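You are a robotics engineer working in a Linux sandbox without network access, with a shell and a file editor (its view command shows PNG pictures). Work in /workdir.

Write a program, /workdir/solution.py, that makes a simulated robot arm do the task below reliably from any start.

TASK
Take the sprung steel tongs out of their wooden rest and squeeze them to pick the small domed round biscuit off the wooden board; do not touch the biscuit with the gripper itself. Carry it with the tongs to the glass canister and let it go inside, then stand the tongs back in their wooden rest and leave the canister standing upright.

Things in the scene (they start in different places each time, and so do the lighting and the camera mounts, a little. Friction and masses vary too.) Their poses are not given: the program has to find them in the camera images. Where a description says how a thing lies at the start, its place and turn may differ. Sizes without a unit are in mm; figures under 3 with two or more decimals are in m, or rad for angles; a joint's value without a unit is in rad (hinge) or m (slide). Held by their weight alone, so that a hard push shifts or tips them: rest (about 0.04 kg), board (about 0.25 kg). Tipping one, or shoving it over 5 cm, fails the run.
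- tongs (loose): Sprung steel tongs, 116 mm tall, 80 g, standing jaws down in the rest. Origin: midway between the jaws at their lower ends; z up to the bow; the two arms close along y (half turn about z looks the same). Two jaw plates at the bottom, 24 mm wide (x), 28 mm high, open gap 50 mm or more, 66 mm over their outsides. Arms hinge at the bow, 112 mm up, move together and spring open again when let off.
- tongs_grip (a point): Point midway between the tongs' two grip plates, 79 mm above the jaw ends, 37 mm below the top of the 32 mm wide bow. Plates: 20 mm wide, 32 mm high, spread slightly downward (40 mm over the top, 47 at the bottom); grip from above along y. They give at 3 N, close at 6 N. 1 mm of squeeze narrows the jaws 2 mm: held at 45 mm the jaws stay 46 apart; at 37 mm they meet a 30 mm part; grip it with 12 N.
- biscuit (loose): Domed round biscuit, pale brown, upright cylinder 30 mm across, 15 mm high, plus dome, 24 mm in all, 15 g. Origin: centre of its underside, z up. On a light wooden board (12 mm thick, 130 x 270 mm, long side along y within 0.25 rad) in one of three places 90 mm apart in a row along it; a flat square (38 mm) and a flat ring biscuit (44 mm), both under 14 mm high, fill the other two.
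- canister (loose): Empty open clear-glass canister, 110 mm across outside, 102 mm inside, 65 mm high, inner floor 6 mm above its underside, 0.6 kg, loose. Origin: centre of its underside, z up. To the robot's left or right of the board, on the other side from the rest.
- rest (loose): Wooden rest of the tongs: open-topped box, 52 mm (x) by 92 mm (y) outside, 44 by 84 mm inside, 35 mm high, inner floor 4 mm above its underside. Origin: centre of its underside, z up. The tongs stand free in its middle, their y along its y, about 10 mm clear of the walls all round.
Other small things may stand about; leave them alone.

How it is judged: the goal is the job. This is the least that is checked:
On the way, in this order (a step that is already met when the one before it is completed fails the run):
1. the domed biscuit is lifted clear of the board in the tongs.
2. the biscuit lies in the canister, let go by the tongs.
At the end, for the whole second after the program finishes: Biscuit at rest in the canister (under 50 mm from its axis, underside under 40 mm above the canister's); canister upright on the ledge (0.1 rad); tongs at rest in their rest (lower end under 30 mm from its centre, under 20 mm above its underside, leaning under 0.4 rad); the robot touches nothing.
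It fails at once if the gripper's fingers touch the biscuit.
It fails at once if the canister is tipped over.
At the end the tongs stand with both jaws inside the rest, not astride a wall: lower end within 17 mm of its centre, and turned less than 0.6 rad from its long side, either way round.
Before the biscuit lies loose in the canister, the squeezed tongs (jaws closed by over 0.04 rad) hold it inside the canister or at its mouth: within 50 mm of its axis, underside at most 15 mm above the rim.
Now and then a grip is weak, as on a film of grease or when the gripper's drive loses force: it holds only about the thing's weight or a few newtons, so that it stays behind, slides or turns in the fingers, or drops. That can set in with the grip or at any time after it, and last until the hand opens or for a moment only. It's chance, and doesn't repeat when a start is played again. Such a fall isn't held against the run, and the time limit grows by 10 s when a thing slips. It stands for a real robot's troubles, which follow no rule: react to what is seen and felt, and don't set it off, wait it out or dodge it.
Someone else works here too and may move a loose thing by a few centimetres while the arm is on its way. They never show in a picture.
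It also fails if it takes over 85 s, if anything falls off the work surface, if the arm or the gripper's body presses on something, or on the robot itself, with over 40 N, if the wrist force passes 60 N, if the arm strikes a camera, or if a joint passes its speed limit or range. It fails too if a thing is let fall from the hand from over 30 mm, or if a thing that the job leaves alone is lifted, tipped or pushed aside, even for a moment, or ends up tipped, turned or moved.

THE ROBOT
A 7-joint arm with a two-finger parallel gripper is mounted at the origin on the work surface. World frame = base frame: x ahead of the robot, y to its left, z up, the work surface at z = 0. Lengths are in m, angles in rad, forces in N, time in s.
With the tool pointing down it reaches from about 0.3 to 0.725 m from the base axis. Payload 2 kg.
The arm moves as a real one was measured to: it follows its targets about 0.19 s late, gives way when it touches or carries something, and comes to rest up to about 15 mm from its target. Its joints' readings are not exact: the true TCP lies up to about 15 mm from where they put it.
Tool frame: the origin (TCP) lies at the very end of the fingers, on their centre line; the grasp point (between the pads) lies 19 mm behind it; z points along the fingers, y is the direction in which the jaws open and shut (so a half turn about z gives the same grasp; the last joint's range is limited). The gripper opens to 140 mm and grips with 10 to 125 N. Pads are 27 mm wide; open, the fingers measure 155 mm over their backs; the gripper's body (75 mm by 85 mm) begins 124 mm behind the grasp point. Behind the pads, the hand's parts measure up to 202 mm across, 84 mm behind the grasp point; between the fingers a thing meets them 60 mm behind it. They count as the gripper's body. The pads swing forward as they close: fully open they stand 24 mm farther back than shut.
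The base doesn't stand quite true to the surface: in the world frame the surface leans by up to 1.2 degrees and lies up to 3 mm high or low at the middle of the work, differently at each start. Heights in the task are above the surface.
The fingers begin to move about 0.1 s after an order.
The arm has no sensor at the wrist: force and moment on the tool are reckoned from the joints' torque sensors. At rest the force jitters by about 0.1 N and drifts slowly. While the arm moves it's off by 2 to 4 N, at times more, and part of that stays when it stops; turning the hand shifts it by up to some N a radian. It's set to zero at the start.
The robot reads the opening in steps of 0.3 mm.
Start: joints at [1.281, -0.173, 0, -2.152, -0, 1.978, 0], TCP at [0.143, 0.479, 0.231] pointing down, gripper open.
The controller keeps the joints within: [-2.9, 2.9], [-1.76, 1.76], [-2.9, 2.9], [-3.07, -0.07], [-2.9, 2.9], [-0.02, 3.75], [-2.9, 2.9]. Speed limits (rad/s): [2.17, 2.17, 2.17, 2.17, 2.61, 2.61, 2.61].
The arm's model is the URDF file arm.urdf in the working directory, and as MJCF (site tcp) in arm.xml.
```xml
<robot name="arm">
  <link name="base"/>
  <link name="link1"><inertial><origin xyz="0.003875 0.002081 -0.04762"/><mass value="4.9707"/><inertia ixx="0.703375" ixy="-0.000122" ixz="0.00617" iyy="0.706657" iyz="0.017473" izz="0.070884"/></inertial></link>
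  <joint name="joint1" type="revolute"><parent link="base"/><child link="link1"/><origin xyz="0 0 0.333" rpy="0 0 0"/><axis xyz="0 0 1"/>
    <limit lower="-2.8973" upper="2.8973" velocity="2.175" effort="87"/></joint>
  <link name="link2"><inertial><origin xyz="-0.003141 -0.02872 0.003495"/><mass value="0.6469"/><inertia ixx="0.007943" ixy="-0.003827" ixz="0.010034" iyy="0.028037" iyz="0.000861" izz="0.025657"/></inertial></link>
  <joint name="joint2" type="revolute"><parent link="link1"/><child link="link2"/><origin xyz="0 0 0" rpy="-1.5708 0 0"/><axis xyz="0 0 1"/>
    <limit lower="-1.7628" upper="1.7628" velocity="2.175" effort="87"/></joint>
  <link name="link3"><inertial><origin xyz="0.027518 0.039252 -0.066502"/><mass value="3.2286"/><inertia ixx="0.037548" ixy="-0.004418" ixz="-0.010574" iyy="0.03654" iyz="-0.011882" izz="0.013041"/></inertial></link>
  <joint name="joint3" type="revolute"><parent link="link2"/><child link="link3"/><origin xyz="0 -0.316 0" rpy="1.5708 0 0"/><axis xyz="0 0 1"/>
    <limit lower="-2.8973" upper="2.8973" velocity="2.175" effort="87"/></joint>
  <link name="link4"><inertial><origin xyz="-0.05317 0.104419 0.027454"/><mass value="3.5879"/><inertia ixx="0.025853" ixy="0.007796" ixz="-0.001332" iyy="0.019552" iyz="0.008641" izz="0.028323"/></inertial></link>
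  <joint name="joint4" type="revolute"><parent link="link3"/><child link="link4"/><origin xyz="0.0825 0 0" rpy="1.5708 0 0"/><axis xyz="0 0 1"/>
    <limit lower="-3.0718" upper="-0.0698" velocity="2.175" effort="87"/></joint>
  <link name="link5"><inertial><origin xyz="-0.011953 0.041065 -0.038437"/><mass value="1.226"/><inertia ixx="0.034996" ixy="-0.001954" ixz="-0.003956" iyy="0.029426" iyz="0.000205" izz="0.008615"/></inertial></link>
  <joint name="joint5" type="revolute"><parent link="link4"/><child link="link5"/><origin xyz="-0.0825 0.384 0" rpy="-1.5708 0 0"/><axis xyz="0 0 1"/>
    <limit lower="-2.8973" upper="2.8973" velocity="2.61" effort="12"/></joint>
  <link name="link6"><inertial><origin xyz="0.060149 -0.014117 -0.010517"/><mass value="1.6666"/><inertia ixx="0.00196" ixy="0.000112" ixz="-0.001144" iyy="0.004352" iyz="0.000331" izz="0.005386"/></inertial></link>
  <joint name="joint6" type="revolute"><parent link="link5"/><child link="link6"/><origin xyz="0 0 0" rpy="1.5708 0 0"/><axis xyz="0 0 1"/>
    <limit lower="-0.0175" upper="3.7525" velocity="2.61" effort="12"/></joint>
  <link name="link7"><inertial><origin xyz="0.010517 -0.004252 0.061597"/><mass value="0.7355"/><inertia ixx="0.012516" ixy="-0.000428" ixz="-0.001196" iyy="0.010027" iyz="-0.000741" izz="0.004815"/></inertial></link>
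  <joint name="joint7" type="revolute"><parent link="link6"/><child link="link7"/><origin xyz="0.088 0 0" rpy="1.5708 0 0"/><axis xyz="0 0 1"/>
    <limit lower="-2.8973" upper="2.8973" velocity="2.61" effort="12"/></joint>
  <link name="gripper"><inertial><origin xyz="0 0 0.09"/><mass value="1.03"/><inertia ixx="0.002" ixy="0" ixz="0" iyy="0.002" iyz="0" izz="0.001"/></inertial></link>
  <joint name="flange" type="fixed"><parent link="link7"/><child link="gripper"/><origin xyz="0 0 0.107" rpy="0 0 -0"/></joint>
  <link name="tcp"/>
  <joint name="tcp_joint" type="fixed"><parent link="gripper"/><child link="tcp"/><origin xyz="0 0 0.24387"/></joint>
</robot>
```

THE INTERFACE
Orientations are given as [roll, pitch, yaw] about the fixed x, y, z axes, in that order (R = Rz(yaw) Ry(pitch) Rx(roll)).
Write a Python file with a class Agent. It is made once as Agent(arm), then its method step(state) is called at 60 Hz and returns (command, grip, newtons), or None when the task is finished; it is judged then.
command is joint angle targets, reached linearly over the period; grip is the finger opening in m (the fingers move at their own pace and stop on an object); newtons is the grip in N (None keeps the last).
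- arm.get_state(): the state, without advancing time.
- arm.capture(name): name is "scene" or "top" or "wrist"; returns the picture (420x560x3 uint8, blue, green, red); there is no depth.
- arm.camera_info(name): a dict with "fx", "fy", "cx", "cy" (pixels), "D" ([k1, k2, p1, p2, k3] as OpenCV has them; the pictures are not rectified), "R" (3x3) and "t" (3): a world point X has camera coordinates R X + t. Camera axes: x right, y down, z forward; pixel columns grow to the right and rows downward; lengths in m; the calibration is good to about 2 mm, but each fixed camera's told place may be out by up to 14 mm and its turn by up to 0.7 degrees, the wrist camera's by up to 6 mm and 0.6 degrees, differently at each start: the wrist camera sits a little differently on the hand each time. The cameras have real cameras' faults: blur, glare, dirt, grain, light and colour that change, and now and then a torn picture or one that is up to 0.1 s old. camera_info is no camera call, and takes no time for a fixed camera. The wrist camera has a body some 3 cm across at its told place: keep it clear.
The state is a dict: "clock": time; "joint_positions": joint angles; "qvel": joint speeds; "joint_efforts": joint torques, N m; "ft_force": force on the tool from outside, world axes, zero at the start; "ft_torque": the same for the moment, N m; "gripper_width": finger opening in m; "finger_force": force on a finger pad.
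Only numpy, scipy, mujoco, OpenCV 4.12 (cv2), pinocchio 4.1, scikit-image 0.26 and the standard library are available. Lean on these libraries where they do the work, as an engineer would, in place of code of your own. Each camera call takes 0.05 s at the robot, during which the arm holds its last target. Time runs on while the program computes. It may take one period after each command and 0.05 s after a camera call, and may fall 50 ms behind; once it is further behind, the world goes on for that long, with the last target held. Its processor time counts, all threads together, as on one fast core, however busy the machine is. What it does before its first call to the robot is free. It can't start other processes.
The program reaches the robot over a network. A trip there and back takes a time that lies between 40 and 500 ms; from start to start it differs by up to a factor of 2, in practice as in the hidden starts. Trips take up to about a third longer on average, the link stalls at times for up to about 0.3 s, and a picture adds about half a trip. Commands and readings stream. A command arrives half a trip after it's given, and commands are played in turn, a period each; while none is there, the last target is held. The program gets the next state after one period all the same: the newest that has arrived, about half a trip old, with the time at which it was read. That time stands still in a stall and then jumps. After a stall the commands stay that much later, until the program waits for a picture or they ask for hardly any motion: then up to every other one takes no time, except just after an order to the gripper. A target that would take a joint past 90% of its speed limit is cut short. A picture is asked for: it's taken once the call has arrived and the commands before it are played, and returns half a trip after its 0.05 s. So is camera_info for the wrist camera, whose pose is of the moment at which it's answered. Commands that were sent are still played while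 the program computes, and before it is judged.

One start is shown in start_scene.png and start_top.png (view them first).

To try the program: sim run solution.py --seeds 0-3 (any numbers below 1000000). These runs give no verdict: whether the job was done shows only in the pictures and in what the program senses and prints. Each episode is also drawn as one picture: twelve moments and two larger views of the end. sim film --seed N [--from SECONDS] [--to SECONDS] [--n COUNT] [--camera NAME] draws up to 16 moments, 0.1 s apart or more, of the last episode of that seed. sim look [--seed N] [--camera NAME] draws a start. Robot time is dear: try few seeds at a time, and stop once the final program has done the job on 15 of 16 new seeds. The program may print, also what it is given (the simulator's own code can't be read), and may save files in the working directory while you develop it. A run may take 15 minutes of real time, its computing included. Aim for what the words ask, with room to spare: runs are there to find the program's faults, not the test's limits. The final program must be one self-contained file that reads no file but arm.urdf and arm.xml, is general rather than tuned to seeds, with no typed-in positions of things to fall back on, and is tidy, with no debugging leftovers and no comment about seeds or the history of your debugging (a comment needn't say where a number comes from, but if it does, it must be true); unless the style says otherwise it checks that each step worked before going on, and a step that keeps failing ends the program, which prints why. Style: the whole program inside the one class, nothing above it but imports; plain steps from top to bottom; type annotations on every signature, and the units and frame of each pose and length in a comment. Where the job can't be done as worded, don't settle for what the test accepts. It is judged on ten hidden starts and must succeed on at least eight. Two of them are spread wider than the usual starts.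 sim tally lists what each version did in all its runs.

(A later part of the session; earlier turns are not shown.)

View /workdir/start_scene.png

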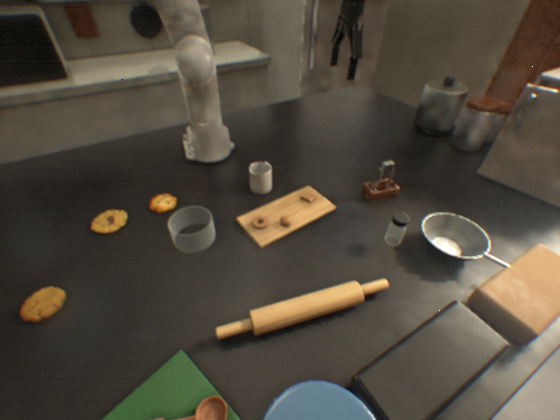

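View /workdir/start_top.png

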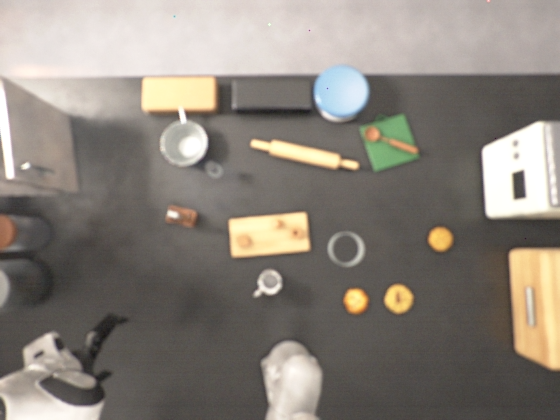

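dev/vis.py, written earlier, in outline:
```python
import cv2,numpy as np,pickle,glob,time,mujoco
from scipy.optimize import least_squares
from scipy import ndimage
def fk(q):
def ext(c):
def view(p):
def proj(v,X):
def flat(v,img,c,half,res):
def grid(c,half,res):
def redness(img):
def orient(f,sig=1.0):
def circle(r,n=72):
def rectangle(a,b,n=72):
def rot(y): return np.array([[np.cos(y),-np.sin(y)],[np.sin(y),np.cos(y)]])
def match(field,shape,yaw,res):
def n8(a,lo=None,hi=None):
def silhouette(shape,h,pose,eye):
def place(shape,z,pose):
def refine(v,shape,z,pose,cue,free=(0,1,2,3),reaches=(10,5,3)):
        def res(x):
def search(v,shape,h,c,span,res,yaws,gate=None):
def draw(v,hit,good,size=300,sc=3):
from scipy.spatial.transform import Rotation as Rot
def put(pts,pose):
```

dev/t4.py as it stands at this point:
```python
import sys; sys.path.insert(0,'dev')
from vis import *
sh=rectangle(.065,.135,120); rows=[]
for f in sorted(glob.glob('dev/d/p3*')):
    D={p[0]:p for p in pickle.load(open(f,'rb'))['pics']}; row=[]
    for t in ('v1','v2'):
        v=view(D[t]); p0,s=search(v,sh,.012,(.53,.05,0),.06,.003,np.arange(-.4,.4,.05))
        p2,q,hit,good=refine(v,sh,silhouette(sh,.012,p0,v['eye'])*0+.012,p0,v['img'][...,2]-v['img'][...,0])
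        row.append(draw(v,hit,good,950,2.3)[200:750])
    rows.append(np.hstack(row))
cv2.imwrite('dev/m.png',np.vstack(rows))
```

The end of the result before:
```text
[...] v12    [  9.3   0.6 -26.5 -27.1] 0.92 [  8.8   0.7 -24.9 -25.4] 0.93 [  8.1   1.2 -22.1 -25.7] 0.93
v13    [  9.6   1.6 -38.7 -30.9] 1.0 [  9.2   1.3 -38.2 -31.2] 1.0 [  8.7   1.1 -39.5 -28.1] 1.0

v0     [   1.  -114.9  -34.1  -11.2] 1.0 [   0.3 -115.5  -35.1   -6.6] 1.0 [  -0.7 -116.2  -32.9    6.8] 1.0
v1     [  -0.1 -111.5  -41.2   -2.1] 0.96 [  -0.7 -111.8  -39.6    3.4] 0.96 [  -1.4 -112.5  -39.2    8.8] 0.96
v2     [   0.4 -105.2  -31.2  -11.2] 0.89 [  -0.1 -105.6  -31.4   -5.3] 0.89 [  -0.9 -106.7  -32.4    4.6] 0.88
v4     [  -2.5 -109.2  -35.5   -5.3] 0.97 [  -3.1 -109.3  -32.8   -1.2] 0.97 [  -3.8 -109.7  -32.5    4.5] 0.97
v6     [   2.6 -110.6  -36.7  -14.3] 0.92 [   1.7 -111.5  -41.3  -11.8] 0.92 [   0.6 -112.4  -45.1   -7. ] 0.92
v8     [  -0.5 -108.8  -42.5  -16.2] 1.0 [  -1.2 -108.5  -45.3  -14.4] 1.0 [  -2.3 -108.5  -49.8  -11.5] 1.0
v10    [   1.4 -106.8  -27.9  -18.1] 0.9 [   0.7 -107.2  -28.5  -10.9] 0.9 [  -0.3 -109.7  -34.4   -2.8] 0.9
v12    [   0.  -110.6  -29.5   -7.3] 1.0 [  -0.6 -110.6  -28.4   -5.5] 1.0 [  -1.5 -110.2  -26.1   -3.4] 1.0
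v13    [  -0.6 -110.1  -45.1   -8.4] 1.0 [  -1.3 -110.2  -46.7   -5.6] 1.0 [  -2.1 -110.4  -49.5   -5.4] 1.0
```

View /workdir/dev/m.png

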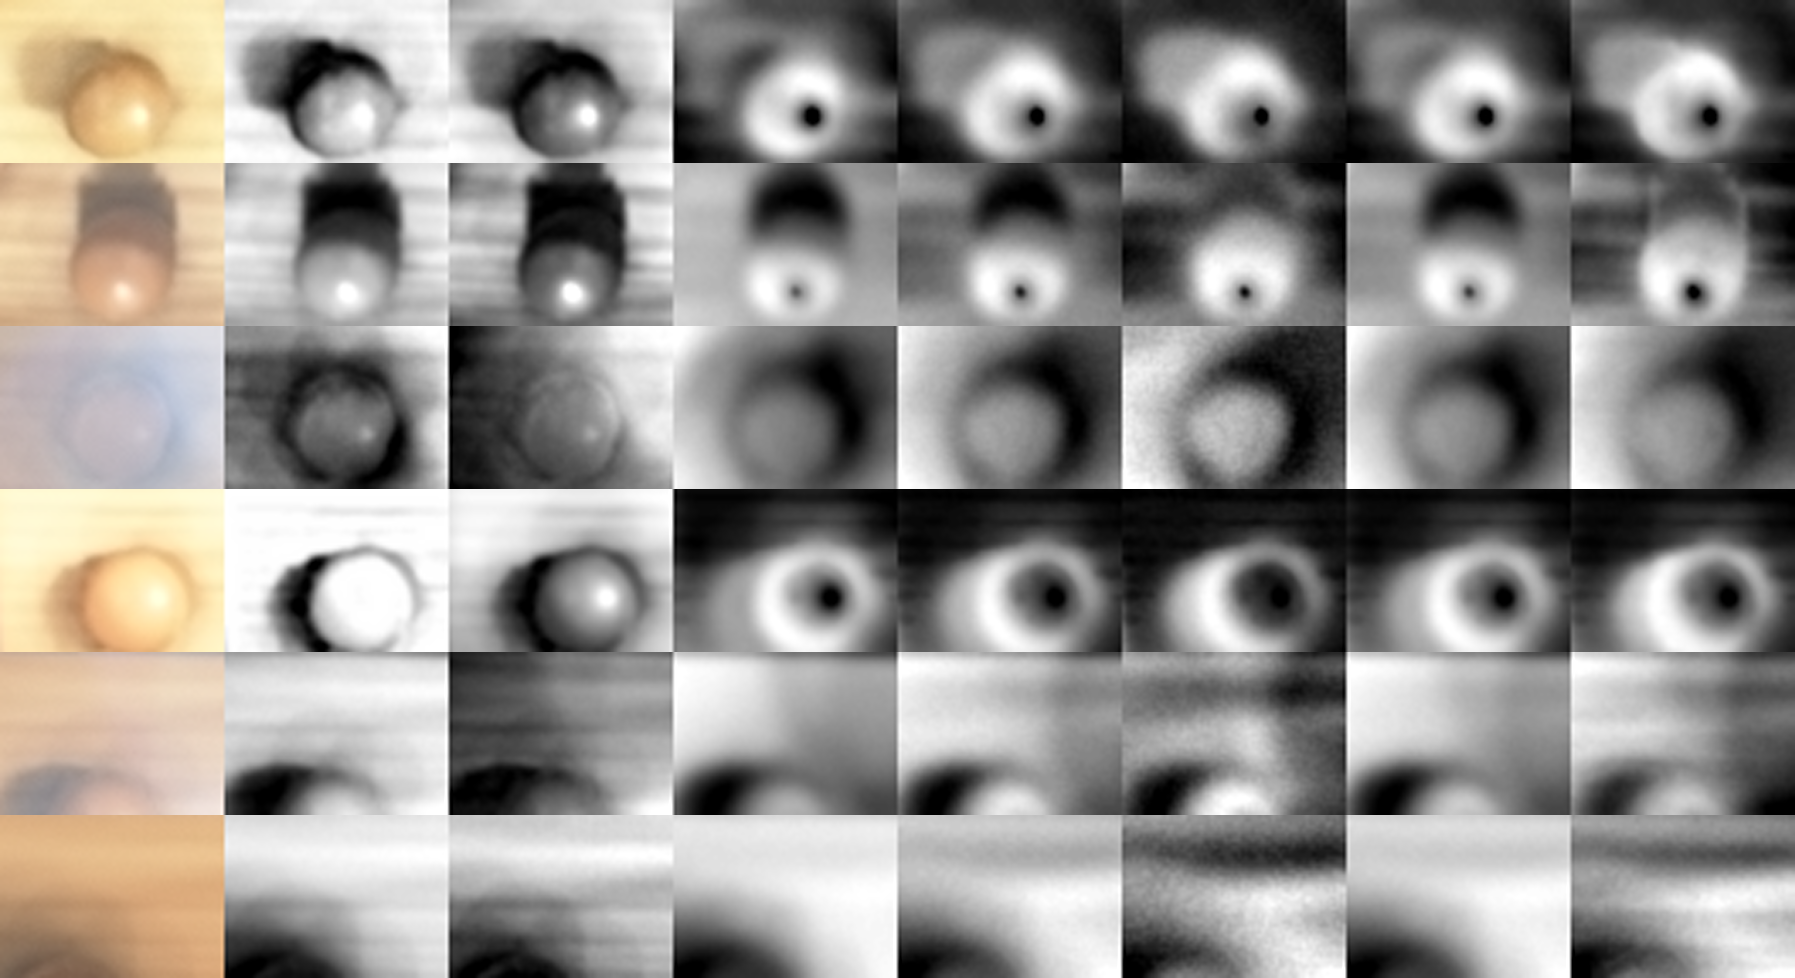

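```bash
cd /workdir; cat >> dev/vis.py <<'E'
def segs(L,step=.002):
    P=[];T=[];N=[]
    for a,b,n in L:
        a,b=np.array(a,float),np.array(b,float); l=np.linalg.norm(b-a); k=max(3,int(l/step)); s=(np.arange(k)+1)/(k+1)
        P.append(a+s[:,None]*(b-a)); T.append(np.tile((b-a)/l,(k,1))); N.append(np.tile(n,(k,1)))
    return np.vstack(P),np.vstack(T),np.vstack(N).astype(float)
def refine3(v,model,pose,cue,sig,reaches=(8,4,3)):
    x0=np.array(pose,float); x=x0.copy(); img=cv2.GaussianBlur(v['img'],(0,0),.7); sig=np.array(sig); pts,T,N=model
    for w in reaches:
        uv=proj(v,put(pts,x)); t=proj(v,put(pts+1e-3*T,x))-uv; o=proj(v,put(pts+1e-3*N,x))-uv
        t/=np.linalg.norm(t,axis=1)[:,None]; n=t@rot(np.pi/2).T; n*=np.sign((n*o).sum(1))[:,None]
        s=np.arange(-w-1,w+1.01,.25)
        prof=lambda im:sum(cv2.remap(im,(uv[:,None]+k*t[:,None]+s[None,:,None]*n[:,None]).astype('f4'),None,cv2.INTER_LINEAR,borderMode=cv2.BORDER_REPLICATE) for k in (-1.5,0,1.5))/3
        g=np.linalg.norm(ndimage.gaussian_filter1d(prof(img),2,axis=1,order=1,mode='nearest'),axis=2)*4
        r=g*g if cue is None else g*np.clip(-ndimage.gaussian_filter1d(prof(cue),8,axis=1,order=1,mode='nearest'),0,None)*4
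        pk=(g>=ndimage.maximum_filter1d(g,5,axis=1)); pk[:,:3]=pk[:,-3:]=False
        k=(r*pk).argmax(1); st=np.sqrt((r*pk).max(1)); hit=uv+s[k,None]*n
        wt=np.clip(st/(np.percentile(st,60)+1e-9),0,1)
        err=lambda p:((proj(v,put(pts,p))-hit)*n).sum(1)
        sol=least_squares(lambda u:np.r_[wt*err(x0+u*sig),u],(x-x0)/sig,loss='cauchy',f_scale=w/5,x_scale='jac',max_nfev=12); x=x0+sol.x*sig
    good=(abs(err(x))<1)&(wt>.2)
    return x,good.mean(),hit,good
def pads(w=.14,z=-.024):
    L=[]; h=.0135
    for s in (1,-1):
        i,o=s*w/2,s*(w/2+.0075)
        L+=[((-h,i,z),(-h,o,z),(0,0,1)),((-h,i,z),(h,i,z),(0,0,1)),((-h,o,z),(-h,o,z-.025),(-1,0,0)),((h,i,z),(h,i,z-.025),(1,0,0))]
    return segs(L)
E
cat > dev/t4.py <<'E'
import sys; sys.path.insert(0,'dev')
from vis import *
np.set_printoptions(precision=1,suppress=True,linewidth=200)
rows=[]
for f in sorted(glob.glob('dev/d/p3*')):
    D={p[0]:p for p in pickle.load(open(f,'rb'))['pics']}
    for t in ('v1','v2'):
        v=view(D[t]); v['P']=v['K']@MOUNT[:3]
        p2,q,hit,good=refine3(v,pads(),np.zeros(6),-v['img'][...,2],[.005,.005,.005,.01,1e-6,1e-6],(12,6,3)); print(t,p2*1e3,q)
        im=cv2.resize(v['img'],None,fx=4,fy=4,interpolation=cv2.INTER_CUBIC).clip(0,255).astype('u1')
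        for h in proj(v,put(pads()[0],p2)): cv2.circle(im,tuple(np.round(h*4+1.5).astype(int)),2,(0,255,0),-1)
        rows.append(im[900:1270,200:1800])
cv2.imwrite('dev/m.png',np.vstack(rows))
E
python dev/t4.py
```

View /workdir/dev/m.png

```text
v1 [ 0.  -1.1 -8.1  8.8 -0.  -0. ] 0.425
v2 [ 0.8 -1.1 -8.1 14.8  0.  -0. ] 0.55
v1 [ 3.6  0.3  0.2 11.2 -0.   0. ] 0.625
v2 [ 3.   1.3 -4.1 17.4 -0.  -0. ] 0.55
```

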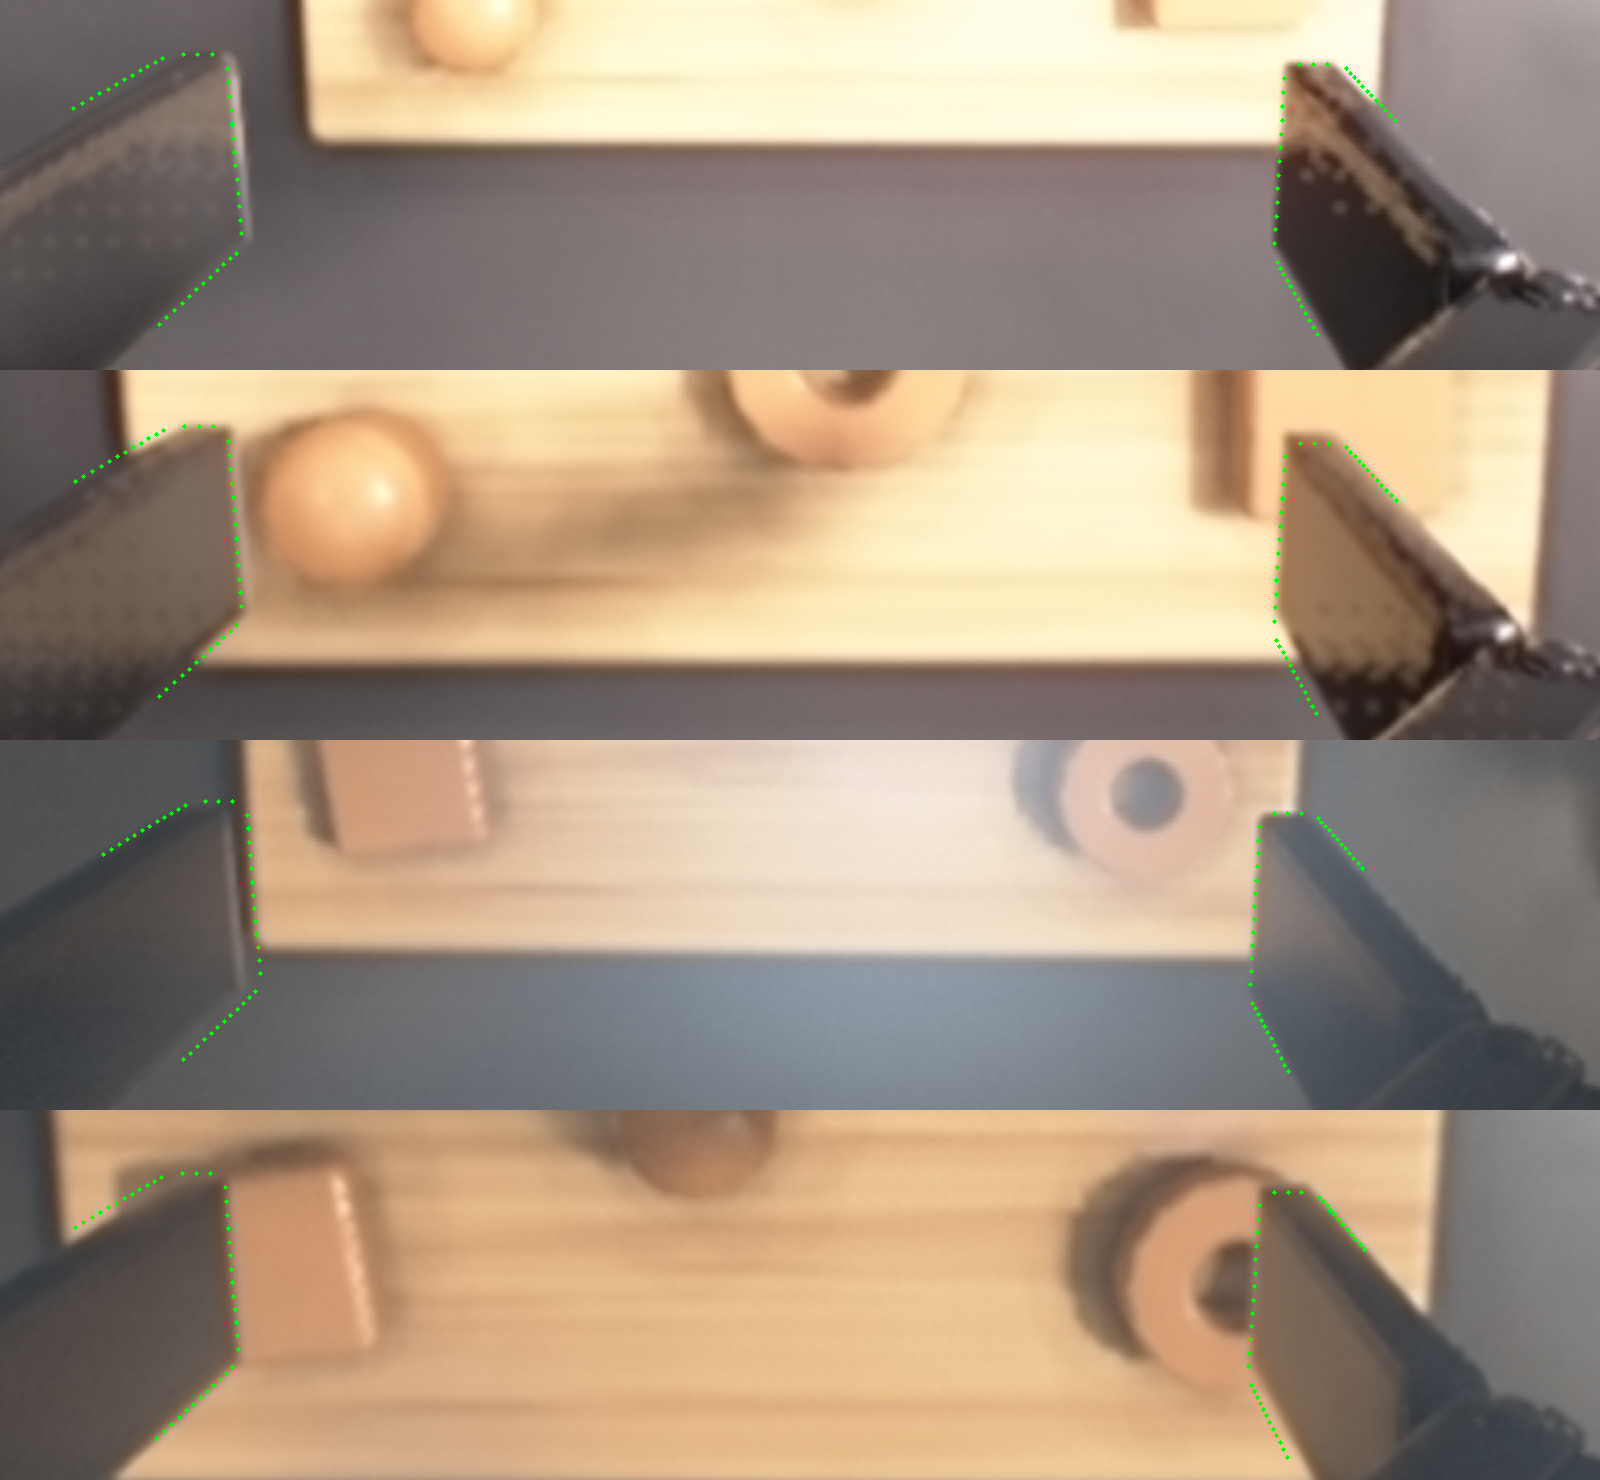

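```bash
cd /workdir; cat > solution.py <<'E'
from collections import deque
from collections.abc import Callable, Generator
from typing import Any

import cv2
import mujoco
import numpy as np
from scipy import ndimage
from scipy.optimize import least_squares
from scipy.spatial.transform import Rotation


class Agent:
    Steps = Generator[None, None, Any]
    View = dict[str, np.ndarray]
    Outline = tuple[np.ndarray, np.ndarray, np.ndarray]

    BOARD = (0.065, 0.135, 0.012)
    REST = (0.026, 0.046, 0.035)
    JAW_DROP = 0.060

    def __init__(self, arm: Any) -> None:
        cv2.setNumThreads(1)
        self.model = mujoco.MjModel.from_xml_path("arm.xml")
        self.data = mujoco.MjData(self.model)
        self.arm = arm
        self.offset = np.zeros(7)
        self.trim = np.zeros(7)
        self.opening = 0.14
        self.lenses = {}
        self.job = self.run()

    def step(self, state: dict[str, Any]) -> tuple[np.ndarray, float, float] | None:
        self.state = state
        try:
            next(self.job)
        except StopIteration:
            return None
        except RuntimeError as reason:
            print(f"Stopped: {reason}")
            return None
        return self.joints - self.offset + self.trim, self.opening, 12.0

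    def run(self) -> Steps:
        self.start()
        self.survey()
        yield from self.calibrate()
        yield from self.take_tongs()
        yield from self.pick_biscuit()
        yield from self.deliver_biscuit()
        yield from self.return_tongs()

    def start(self) -> None:
        self.joints = np.array(self.state["joint_positions"])
        hand = self.forward(self.joints)
        self.goal, self.yaw = hand[:3, 3], float(np.arctan2(hand[1, 0], hand[0, 0]))
        for name in ("top", "scene", "wrist"):
            info = self.arm.camera_info(name)
            matrix = np.array([[info["fx"], 0, info["cx"]], [0, info["fy"], info["cy"]], [0, 0, 1]])
            place = np.vstack([np.c_[info["R"], info["t"]], [0, 0, 0, 1]])
            maps = cv2.initUndistortRectifyMap(matrix, np.array(info["D"]), None, matrix, (560, 420), cv2.CV_32FC1)
            self.lenses[name] = (matrix, maps, place)
        self.mount = self.lenses["wrist"][2] @ hand

    def survey(self) -> None:
        views = [self.look("top"), self.look("scene")]
        centre, half, cell = np.array([0.5, 0.0, 0.0]), (0.33, 0.6), 0.004
        xy = self.grid(centre, half, cell)
        radius = np.linalg.norm(xy, axis=2)
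        free = (radius > 0.28) & (radius < 0.77)
        slack = cv2.getStructuringElement(cv2.MORPH_ELLIPSE, (9, 9))
        yaws = np.arange(-1.2, 1.21, 0.08)
        boards, rests, canisters = 0, 0, 0
        for view in views:
            low, middle, high = (self.flatten(view, centre + [0, 0, z], half, cell) for z in (0.008, 0.033, 0.063))
            low_edges, middle_edges = self.edge_field(low), self.edge_field(middle)
            board = self.rectangle(*self.BOARD)
            boards += np.array([cv2.dilate(self.match(low_edges, board, yaw, cell), slack) for yaw in yaws])
            outline = np.max([self.match(middle_edges, self.rectangle(*self.REST), yaw, cell) for yaw in np.arange(-1.5, 1.6, 0.2)], axis=0)
            red = self.tint(middle, (0.5, -1.5, 1)) / (middle[..., 2] + 30)
            red = np.clip(red - np.median(red), 0, 0.2)
            spot = np.clip(cv2.blur(red, (13, 13)) - cv2.blur(red, (31, 31)), 0, None)
            rests += cv2.dilate(outline.clip(0) * np.sqrt(spot), slack)
            ring = self.circle(0.053, 0)
            rims = np.minimum(self.match(self.edge_field(high), ring, 0, cell), self.match(low_edges, ring, 0, cell) + 0.1)
            contrast = np.abs(middle - cv2.medianBlur(middle.astype(np.uint8), 51)).max(axis=2)
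            canisters += cv2.dilate(rims.clip(0) / (1 + (cv2.blur(contrast, (17, 17)) / 50) ** 4), slack)
        boards = ndimage.uniform_filter(boards, (0, 5, 5))
        turn, row, column = np.unravel_index((boards * free).argmax(), boards.shape)
        self.board = np.r_[xy[row, column], 0, yaws[turn], 0, 0]
        free &= ~self.on_board(xy, -0.02)
        self.rest_guesses = self.peaks(cv2.blur(rests, (7, 7)) * free, xy, 3)
        side = np.sign(self.rest_guesses[0][1] - self.board[1])
        free &= ~self.on_board(xy, -0.04) & ((xy[..., 1] - self.board[1]) * side < 0)
        self.canister_guesses = self.peaks(cv2.blur(canisters, (7, 7)) * free, xy, 3)

    def calibrate(self) -> Steps:
        yield from self.move(self.above(self.board, 0.19, 0.03), self.board[3])
        yield from self.rest_arm()
        view = self.look()
        self.board = self.find_board(view)
        self.level()
        yield from self.move(self.above(self.board, 0.10, -0.005, 0.012), self.board[3])
        yield from self.rest_arm()
        low = self.look()
        self.find_fingers(low)
        self.board = self.find_board(self.aim(low))
        self.level()
        view = self.aim(view)
        self.board = self.find_board(view)
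        self.biscuit = self.find_biscuit(view, self.board[:3], 0.14)
        yield from self.move(self.goal + [0, 0, 0.07], self.yaw)

    def level(self) -> None:
        lean = Rotation.align_vectors([[0, 0, 1]], [self.turn(self.board)[:, 2]])[0].as_rotvec()
        self.offset[4:6] += np.linalg.solve(self.jacobian(self.joints)[3:5, 4:6], lean[:2])
        self.board[4:] = 0

    def take_tongs(self) -> Steps:
        self.opening = 0.11
        self.rest = np.r_[self.rest_guesses[0], self.board[2], 0, 0, 0]
        yield from self.move(self.above(self.rest, 0.17), 0.0)
        yield from self.rest_arm()
        self.rest = self.find_rest(self.look(), 0.07, 1.3)
        yield from self.move(self.above(self.rest, 0.135), self.rest[3])
        yield from self.settle()
        self.rest = self.find_rest(self.look(), 0.05, 0.4)
        yield from self.move(self.above(self.rest, 0.004 + self.JAW_DROP), self.rest[3], 0.1)
        yield from self.settle()
        self.find_rest(self.look(), 0.05, 0.4)
        yield from self.grip(0.044)
        self.look()
        yield from self.move(self.above(self.rest, 0.17), self.yaw, 0.15)
        yield from self.rest_arm()
        self.look()

    def pick_biscuit(self) -> Steps:
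        yield from self.move(np.r_[self.biscuit[:2] + 0.02 * self.turn(self.board)[:2, 0], self.goal[2]], self.board[3])
        yield from self.rest_arm()
        self.biscuit = self.find_biscuit(self.look(), self.biscuit, 0.05)
        yield from self.move(self.above(self.biscuit, self.JAW_DROP + 0.035), self.yaw, 0.15)
        yield from self.settle()
        view = self.look()
        self.find_board(view)
        self.find_biscuit(view, self.biscuit, 0.05)
        self.look("scene")
        yield from self.move(self.above(self.biscuit, self.JAW_DROP + 0.004), self.yaw, 0.08)
        yield from self.settle()
        self.look()
        yield from self.grip(0.02)
        self.look()
        yield from self.move(self.above(self.biscuit, 0.16), self.yaw, 0.15)
        yield from self.rest_arm()
        self.look()

    def deliver_biscuit(self) -> Steps:
        self.canister = np.r_[self.canister_guesses[0], self.board[2], 0, 0, 0]
        yield from self.move(np.r_[self.canister[:2], self.goal[2]], 0.0)
        yield from self.rest_arm()
        self.canister = self.find_canister(self.look(), 0.07)
        yield from self.move(self.above(self.canister, 0.145), 0.0)
        yield from self.settle()
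        self.canister = self.find_canister(self.look(), 0.05)
        yield from self.move(self.above(self.canister, self.JAW_DROP + 0.018), 0.0, 0.1)
        yield from self.settle()
        self.look()
        yield from self.grip(0.044)
        self.look()
        yield from self.move(self.above(self.canister, 0.17), 0.0, 0.15)
        yield from self.rest_arm()
        self.look()

    def return_tongs(self) -> Steps:
        yield from self.move(self.above(self.rest, 0.17), self.rest[3])
        yield from self.rest_arm()
        self.rest = self.find_rest(self.look(), 0.06, 0.5)
        yield from self.move(self.above(self.rest, 0.11), self.rest[3], 0.15)
        yield from self.settle()
        self.find_rest(self.look(), 0.05, 0.4)
        yield from self.move(self.above(self.rest, 0.005 + self.JAW_DROP), self.rest[3], 0.08)
        yield from self.settle()
        yield from self.grip(0.11)
        yield from self.move(self.above(self.rest, 0.17), self.yaw, 0.15)
        yield from self.rest_arm()
        self.look()

    def find_board(self, view: View) -> np.ndarray:
        outline = self.rectangle(*self.BOARD)
        pose, score = self.search(view, [outline], self.board, 0.05, 0.2, 0.003)
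        pose, share = self.refine(view, outline, pose, (-1, 0, 2), [0.05, 0.05, 0.05, 0.3, 0.1, 0.1])
        return pose

    def find_rest(self, view: View, span: float, swing: float) -> np.ndarray:
        points, along, outward = self.rectangle(*self.REST)
        pose, score = self.search(view, [(points, along, outward)], self.rest, span, swing, 0.002)
        facing = ((view["eye"] - self.place(points, pose)) * (outward @ self.turn(pose).T)).sum(axis=1) > 0
        points[facing, 2] = 0
        pose, share = self.refine(view, (points, along, outward), pose, (-1, 0, 1), [0.05, 0.05, 0.02, 0.3, 1e-6, 1e-6])
        return pose

    def find_canister(self, view: View, span: float) -> np.ndarray:
        pose, score = self.search(view, [self.circle(0.053, 0.065), self.circle(0.053, 0.003)], self.canister, span, 0, 0.002)
        return pose

    def find_fingers(self, view: View) -> None:
        edges = []
        for side in (1, -1):
            inner, outer, x, z = side * 0.07, side * 0.0775, 0.0135, -0.024
            edges += [((-x, inner, z), (-x, outer, z), (0, 0, 1)), ((-x, inner, z), (x, inner, z), (0, 0, 1)),
                      ((-x, outer, z), (-x, outer, z - 0.02), (-1, 0, 0)), ((x, inner, z), (x, inner, z - 0.02), (1, 0, 0))]
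        in_hand = view | {"projection": self.lenses["wrist"][0] @ self.mount[:3]}
        shift, share = self.refine(in_hand, self.segments(edges, 0.002), np.zeros(6), (0, 0, -1), [0.005, 0.005, 0.005, 0.01, 1e-6, 1e-6], 12)
        shift[2] = np.clip(shift[2] * 0.5, -0.004, 0.004)
        shift, share = self.refine(in_hand, self.segments(edges, 0.002), shift, (0, 0, -1), [0.005, 0.005, 1e-6, 0.01, 1e-6, 1e-6], 12)
        self.mount[:3, 3] += self.mount[:3, :3] @ shift[:3]

    def find_biscuit(self, view: View, near: np.ndarray, span: float) -> np.ndarray:
        centre = np.r_[near[:2], self.board[2] + 0.022]
        half, cell = (span + 0.025, span + 0.025), 0.001
        image, xy = self.flatten(view, centre, half, cell), self.grid(centre, half, cell)
        allowed = self.on_board(xy, 0.005) & (np.linalg.norm(xy - centre[:2], axis=2) < span)
        dome = self.circle(0.015, 0)
        score = self.match(self.edge_field(image), dome, 0, cell)
        for weights in ((0, -1, 1), (-1, 0, 1)):
            score += self.match(self.slope_field(self.tint(image, weights)), dome, 0, cell, signed=True)
        return np.r_[self.peaks(np.where(allowed, score, 0), xy, 1)[0], self.board[2] + self.BOARD[2], self.board[3], 0, 0]

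    def on_board(self, xy: np.ndarray, inset: float) -> np.ndarray:
        local = (xy - self.board[:2]) @ self.turn(self.board)[:2, :2]
        return (np.abs(local) < np.array(self.BOARD[:2]) - inset).all(axis=-1)

    def look(self, name: str = "wrist") -> View:
        matrix, maps, place = self.lenses[name]
        image = cv2.remap(self.arm.capture(name).astype(np.float32), *maps, cv2.INTER_LINEAR, borderMode=cv2.BORDER_REPLICATE)
        if name == "wrist":
            return self.aim({"image": image, "readings": np.array(self.arm.get_state()["joint_positions"])})
        return {"image": image, "projection": matrix @ place[:3]}

    def aim(self, view: View) -> View:
        place = self.mount @ np.linalg.inv(self.forward(view["readings"] + self.offset))
        return view | {"projection": self.lenses["wrist"][0] @ place[:3], "eye": np.linalg.inv(place)[:3, 3]}

    def search(self, view: View, outlines: list[Outline], near: np.ndarray, span: float, swing: float, cell: float) -> tuple[np.ndarray, float]:
        half = (span + np.linalg.norm(outlines[0][0][:, :2], axis=1).max(),) * 2
        yaws = near[3] + np.linspace(-swing, swing, 2 * round(swing / 0.06) + 1)
        scores = 0
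        for outline in outlines:
            field = self.edge_field(self.flatten(view, near[:3] + [0, 0, outline[0][0, 2]], half, cell))
            scores += np.array([self.match(field, outline, yaw, cell) for yaw in yaws]) / len(outlines)
        xy = self.grid(near, half, cell)
        scores *= np.linalg.norm(xy - near[:2], axis=2) < span
        turn, row, column = np.unravel_index(scores.argmax(), scores.shape)
        return np.r_[xy[row, column], near[2], yaws[turn], 0, 0], float(scores.max())

    def refine(self, view: View, outline: Outline, guess: np.ndarray, cue: tuple[float, float, float], spread: list[float], reach: int = 8) -> tuple[np.ndarray, float]:
        points, along, outward = outline
        image = cv2.GaussianBlur(view["image"], (0, 0), 0.7)
        change = np.zeros(6)
        for width in (reach, reach // 2, 3):
            pose = guess + change * spread
            pixels, ahead, outside = (self.project(view, self.place(points + 0.001 * d, pose)) for d in (0, along, outward))
            tangent = (ahead - pixels) / np.linalg.norm(ahead - pixels, axis=1, keepdims=True)
            normal = tangent[:, ::-1] * [1, -1]
            normal *= np.sign(((outside - pixels) * normal).sum(axis=1, keepdims=True))
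            steps = np.arange(-width - 1, width + 1.01, 0.25)
            lines = pixels[:, None] + steps[:, None] * normal[:, None]
            profiles = sum(cv2.remap(image, (lines + k * tangent[:, None]).astype(np.float32), None, cv2.INTER_LINEAR, borderMode=cv2.BORDER_REPLICATE) for k in (-1.5, 0, 1.5))
            sharp = np.linalg.norm(ndimage.gaussian_filter1d(profiles, 2, axis=1, order=1, mode="nearest"), axis=2)
            fall = -ndimage.gaussian_filter1d(profiles @ cue, 8, axis=1, order=1, mode="nearest")
            strength = np.sqrt(sharp * fall.clip(0)) * (sharp >= ndimage.maximum_filter1d(sharp, 5, axis=1))
            strength[:, :3] = strength[:, -3:] = 0
            found = pixels + steps[strength.argmax(axis=1), None] * normal
            weight = (strength.max(axis=1) / (np.percentile(strength.max(axis=1), 60) + 1e-9)).clip(0, 1)

            def miss(trial: np.ndarray) -> np.ndarray:
                return ((self.project(view, self.place(points, guess + trial * spread)) - found) * normal).sum(axis=1)

            change = least_squares(lambda trial: np.r_[weight * miss(trial), trial], change, loss="cauchy", f_scale=width / 5, x_scale="jac", max_nfev=12).x
        return guess + change * spread, float(np.mean((np.abs(miss(change)) < 1) & (weight > 0.2)))

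    def flatten(self, view: View, centre: np.ndarray, half: tuple[float, float], cell: float) -> np.ndarray:
        rows, columns = (round(length / cell) for length in half)
        plane = np.array([[0, cell, centre[0] - rows * cell], [cell, 0, centre[1] - columns * cell], [0, 0, centre[2]], [0, 0, 1]])
        return cv2.warpPerspective(view["image"], view["projection"] @ plane, (2 * columns + 1, 2 * rows + 1), flags=cv2.INTER_LINEAR | cv2.WARP_INVERSE_MAP, borderMode=cv2.BORDER_REPLICATE)

    def grid(self, centre: np.ndarray, half: tuple[float, float], cell: float) -> np.ndarray:
        rows, columns = (round(length / cell) for length in half)
        return np.moveaxis(np.mgrid[-rows:rows + 1, -columns:columns + 1], 0, -1) * cell + centre[:2]

    def tint(self, image: np.ndarray, weights: tuple[float, float, float]) -> np.ndarray:
        return image @ np.array(weights, np.float32)

    def edge_field(self, image: np.ndarray) -> tuple[np.ndarray, np.ndarray]:
        image = cv2.GaussianBlur(image, (0, 0), 1.0)
        gx, gy = cv2.Sobel(image, -1, 0, 1), cv2.Sobel(image, -1, 1, 0)
        xx, yy, xy = (self.tint(product, (1, 1, 1)) for product in (gx * gx, gy * gy, gx * gy))
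        scale = xx + yy + 3 * np.median(xx + yy) + 1e-3
        return (xx - yy) / scale, 2 * xy / scale

    def slope_field(self, channel: np.ndarray) -> tuple[np.ndarray, np.ndarray]:
        channel = cv2.GaussianBlur(channel, (0, 0), 1.2)
        gx, gy = cv2.Sobel(channel, -1, 0, 1), cv2.Sobel(channel, -1, 1, 0)
        size = np.hypot(gx, gy)
        scale = np.hypot(size, 4 * np.median(size) + 1e-3)
        return -gx / scale, -gy / scale

    def match(self, field: tuple[np.ndarray, np.ndarray], outline: Outline, yaw: float, cell: float, signed: bool = False) -> np.ndarray:
        turn = Rotation.from_euler("z", yaw).as_matrix()[:2]
        cells = np.round(outline[0] @ turn.T / cell).astype(int)
        nx, ny = turn @ outline[2].T
        size, score = np.abs(cells).max(), 0
        for channel, weights in zip(field, (nx, ny) if signed else (nx * nx - ny * ny, 2 * nx * ny)):
            kernel = np.zeros((2 * size + 1, 2 * size + 1), np.float32)
            np.add.at(kernel, tuple((cells + size).T), weights / len(cells))
            score += cv2.filter2D(channel, -1, kernel, borderType=cv2.BORDER_CONSTANT)
        return score

    def peaks(self, score: np.ndarray, xy: np.ndarray, count: int) -> list[np.ndarray]:
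        found = []
        for _ in range(count):
            found.append(xy[np.unravel_index(score.argmax(), score.shape)])
            score = np.where(np.linalg.norm(xy - found[-1], axis=2) < 0.07, 0, score)
        return found

    def segments(self, edges: list[tuple], spacing: float) -> Outline:
        rows = []
        for first, last, outward in np.array(edges, float):
            length = np.linalg.norm(last - first)
            rows += [(point, (last - first) / length, outward) for point in np.linspace(first, last, max(3, round(length / spacing)) + 2)[1:-1]]
        return tuple(np.array(rows).transpose(1, 0, 2))

    def rectangle(self, x: float, y: float, z: float) -> Outline:
        sides = [((s * x, -y, z), (s * x, y, z), (s, 0, 0)) for s in (1, -1)]
        ends = [((-x, s * y, z), (x, s * y, z), (0, s, 0)) for s in (1, -1)]
        return self.segments(sides + ends, (x + y) / 22)

    def circle(self, radius: float, z: float) -> Outline:
        angles = np.linspace(0, 2 * np.pi, 90, endpoint=False)
        outward = np.c_[np.cos(angles), np.sin(angles), 0 * angles]
        return radius * outward + [0, 0, z], np.cross([0, 0, 1], outward), outward

    def turn(self, pose: np.ndarray) -> np.ndarray:
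        return Rotation.from_euler("zxy", pose[3:6]).as_matrix()

    def place(self, points: np.ndarray, pose: np.ndarray) -> np.ndarray:
        return points @ self.turn(pose).T + pose[:3]

    def project(self, view: View, points: np.ndarray) -> np.ndarray:
        pixels = points @ view["projection"][:, :3].T + view["projection"][:, 3]
        return pixels[..., :2] / pixels[..., 2:]

    def above(self, pose: np.ndarray, height: float, x: float = 0.0, y: float = 0.0) -> np.ndarray:
        return self.place(np.array([x, y, height]), np.r_[pose[:4], 0, 0])

    def forward(self, joints: np.ndarray) -> np.ndarray:
        self.data.qpos[:] = joints
        mujoco.mj_kinematics(self.model, self.data)
        return np.vstack([np.c_[self.data.site_xmat[0].reshape(3, 3), self.data.site_xpos[0]], [0, 0, 0, 1]])

    def jacobian(self, joints: np.ndarray) -> np.ndarray:
        self.forward(joints)
        mujoco.mj_comPos(self.model, self.data)
        jacobian = np.zeros((6, 7))
        mujoco.mj_jacSite(self.model, self.data, jacobian[:3], jacobian[3:], 0)
        return jacobian

    def inverse(self, position: np.ndarray, yaw: float) -> np.ndarray:
        wanted = Rotation.from_euler("xyz", [np.pi, 0, yaw]).as_matrix()
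        joints = self.joints.copy()
        for _ in range(30):
            hand = self.forward(joints)
            error = np.r_[position - hand[:3, 3], Rotation.from_matrix(wanted @ hand[:3, :3].T).as_rotvec(), -joints[2]]
            if np.abs(error).max() < 1e-5:
                return joints
            change = np.linalg.lstsq(np.vstack([self.jacobian(joints), np.eye(7)[2]]), error, rcond=1e-4)[0]
            joints += change * min(1.0, 0.3 / np.abs(change).max())
            joints[3] = min(joints[3], -0.6)
        raise RuntimeError(f"{position.round(3)} is out of reach")

    def move(self, position: np.ndarray, yaw: float, speed: float = 0.35) -> Steps:
        position = position.copy()
        reach = 0.088 + np.sqrt(0.712 ** 2 - (position[2] + 0.018) ** 2)
        position[:2] *= min(1.0, reach / np.linalg.norm(position[:2]))
        first, first_yaw = self.goal, self.yaw
        travel = np.abs(self.inverse(position, yaw) - self.joints).max()
        seconds = max(0.3, 1.5 * np.linalg.norm(position - first) / speed, 1.5 * travel / 1.2)
        for u in np.linspace(0, 1, round(seconds * 60) + 1)[1:]:
            u = u * u * (3 - 2 * u)
            self.goal, self.yaw = first + u * (position - first), first_yaw + u * (yaw - first_yaw)
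            self.joints = self.inverse(self.goal, self.yaw)
            yield

    def rest_arm(self) -> Steps:
        self.arm.camera_info("wrist")
        recent = deque(maxlen=8)
        for _ in range(90):
            yield
            if not recent or self.state["clock"] > recent[-1][0]:
                recent.append((self.state["clock"], self.state["joint_positions"]))
            if len(recent) == 8 and np.abs(recent[0][1] - recent[-1][1]).max() < 0.001:
                return

    def settle(self) -> Steps:
        for attempt in range(4):
            yield from self.rest_arm()
            actual = self.state["joint_positions"] + self.offset
            if attempt == 3 or np.linalg.norm(self.forward(actual)[:3, 3] - self.goal) < 0.0015:
                return
            self.trim = np.clip(self.trim + self.joints - actual, -0.06, 0.06)
            yield

    def grip(self, opening: float) -> Steps:
        for self.opening in np.linspace(self.opening, opening, max(2, round(abs(opening - self.opening) / 0.08 * 60))):
            yield
        self.arm.camera_info("wrist")
        for _ in range(24):
            yield
E
cat > dev/wrap.txt <<'E'


import pickle as _pk, time as _tm, sys as _sys
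_Base = Agent
class _Arm:
    def __init__(s, arm, ag): s.a = arm; s.ag = ag
    def get_state(s): return s.a.get_state()
    def camera_info(s, n):
        c = s.a.camera_info(n); s.ag.infos.setdefault(n, c); return c
    def capture(s, n):
        im = s.a.capture(n); ag = s.ag; f = _sys._getframe(2); names = []
        while f and f.f_code.co_name not in ('run', 'step'): names.append(f.f_code.co_name); f = f.f_back
        keep = {k: np.copy(v) for k, v in vars(ag).items() if isinstance(v, (np.ndarray, float))}
        ag.pics.append((f"{len(ag.pics)}:" + '<'.join(names), n, im, s.a.get_state(), ag.infos.get(n), keep))
        return im
class Agent(_Base):
    def __init__(s, arm):
        s.pics = []; s.log = []; s.infos = {}; s.notes = []
        np.set_printoptions(precision=1, suppress=True, linewidth=200)
        super().__init__(_Arm(arm, s)); s.key = int(_tm.time() * 1000) % 100000000; print('KEY', s.key); s.saved = 0
    def dump(s):
        _pk.dump(dict(log=s.log, pics=s.pics, notes=s.notes, infos=s.infos), open(f'dev/d/r_{s.key}.pkl', 'wb'))
        open(f'dev/d/r_{s.key}.txt', 'w').write('\n'.join(s.notes) + '\n')
    def note(s, *a): s.notes.append(f"{s.state['clock']:5.1f} p{len(s.pics)-1} " + ' '.join(str(x) for x in a))
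    def step(s, st):
        try: out = super().step(st)
        except Exception: s.dump(); raise
        if out is None or len(s.pics) >= s.saved + 4: s.saved = len(s.pics); s.dump()
        if out is not None: s.log.append((st, s.joints - s.offset, s.trim.copy(), s.opening, s.goal.copy(), s.offset.copy()))
        return out
    def settle(s, *a, **k):
        t = s.state['clock']; r = yield from super().settle(*a, **k)
        s.note('settle', round(s.state['clock'] - t, 1), 's', (s.forward(s.state['joint_positions'] + s.offset)[:3, 3] - s.goal) * 1e3, 'F', s.state['ft_force']); return r
    def grip(s, *a, **k):
        r = yield from super().grip(*a, **k)
        s.note('grip', a, round(s.state['gripper_width'] * 1e3, 1), round(s.state['finger_force'], 1), 'F', s.state['ft_force']); return r
def _spy(name):
    def f(s, *a, **k):
        r = getattr(_Base, name)(s, *a, **k)
        fmt = lambda x: x * 1e3 if isinstance(x, np.ndarray) else round(x, 2) if isinstance(x, float) else x
        s.note(name, *(map(fmt, r) if isinstance(r, tuple) else [fmt(r)])); return r
    setattr(Agent, name, f)
for _n in dir(_Base):
    if _n.startswith(('find_', 'see_')) or _n in ('search', 'refine'): _spy(_n)
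E
cat > dev/go.sh <<'E'
#!/bin/bash
cd /workdir; cat solution.py dev/wrap.txt > dev/run.py
sim run dev/run.py --seeds $1 > dev/last.txt; cat dev/last.txt >> dev/all.txt; grep -v -e drawn -e printed: dev/last.txt
awk '/^seed/{s=$2} /KEY/{sub(":","",s); print s,$2}' dev/last.txt | while read s k; do mv dev/d/r_$k.pkl dev/d/s${s}_$k.pkl; mv dev/d/r_$k.txt dev/d/s${s}_$k.txt; ln -sf s${s}_$k.pkl dev/d/L$s.pkl; ln -sf s${s}_$k.txt dev/d/L$s.txt; done
E
chmod +x dev/go.sh
cat > dev/t6.py <<'E'
import sys,pickle,glob,numpy as np,time; sys.path.insert(0,'.'); sys.path.insert(0,'dev')
from solution import Agent
import vis
np.set_printoptions(precision=3,suppress=True,linewidth=200)
class Arm:
    def __init__(s,D): s.D=D
    def camera_info(s,n): return vis.WI if n=='wrist' else s.D[n][4]
    def capture(s,n): return s.D[n][2]
for f in sorted(glob.glob('dev/d/p[123]*')):
    D={p[0]:p for p in pickle.load(open(f,'rb'))['pics']}
    a=Agent(Arm(D)); a.state=D['top'][3]; a.start(); t=time.time(); a.survey(); print(f[-8:-4],a.board[:4],a.rest_guesses[0],a.canister_guesses[0],round(time.time()-t,2))
a.inverse(np.array([.088+np.sqrt(.712**2-.188**2),0,.17]),0)
E
python dev/t6.py
```

```text
4703 [0.48  0.072 0.    0.08 ] [0.424 0.376] [ 0.332 -0.332] 0.55
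6730 [0.612 0.112 0.    0.72 ] [ 0.4   -0.196] [0.388 0.38 ] 0.52
6986 [0.572 0.108 0.    0.16 ] [0.464 0.332] [ 0.596 -0.236] 0.53
2937 [ 0.544  0.1    0.    -0.08 ] [ 0.628 -0.184] [0.576 0.34 ] 0.54
4321 [0.448 0.136 0.    0.24 ] [0.448 0.364] [ 0.636 -0.192] 0.54
4382 [ 0.48 -0.1   0.    0.08] [ 0.436 -0.344] [0.572 0.296] 0.53
4436 [ 0.496 -0.048  0.     0.16 ] [ 0.392 -0.22 ] [0.524 0.236] 0.53
7133 [ 0.632  0.084  0.    -0.16 ] [ 0.548 -0.328] [0.448 0.208] 0.55
8770 [ 0.508  0.092  0.    -0.4  ] [ 0.6   -0.228] [0.376 0.224] 0.56
8805 [0.528 0.104 0.    0.48 ] [ 0.364 -0.256] [0.476 0.336] 0.52
9008 [ 0.552  0.024  0.    -0.16 ] [ 0.584 -0.196] [0.604 0.296] 0.52
0789 [ 0.576 -0.016  0.    -0.08 ] [ 0.592 -0.308] [0.412 0.392] 0.55
0347 [0.512 0.056 0.    0.   ] [0.512 0.368] [ 0.568 -0.288] 0.53
3021 [ 0.508  0.032  0.    -0.08 ] [0.552 0.312] [ 0.584 -0.232] 0.54
```

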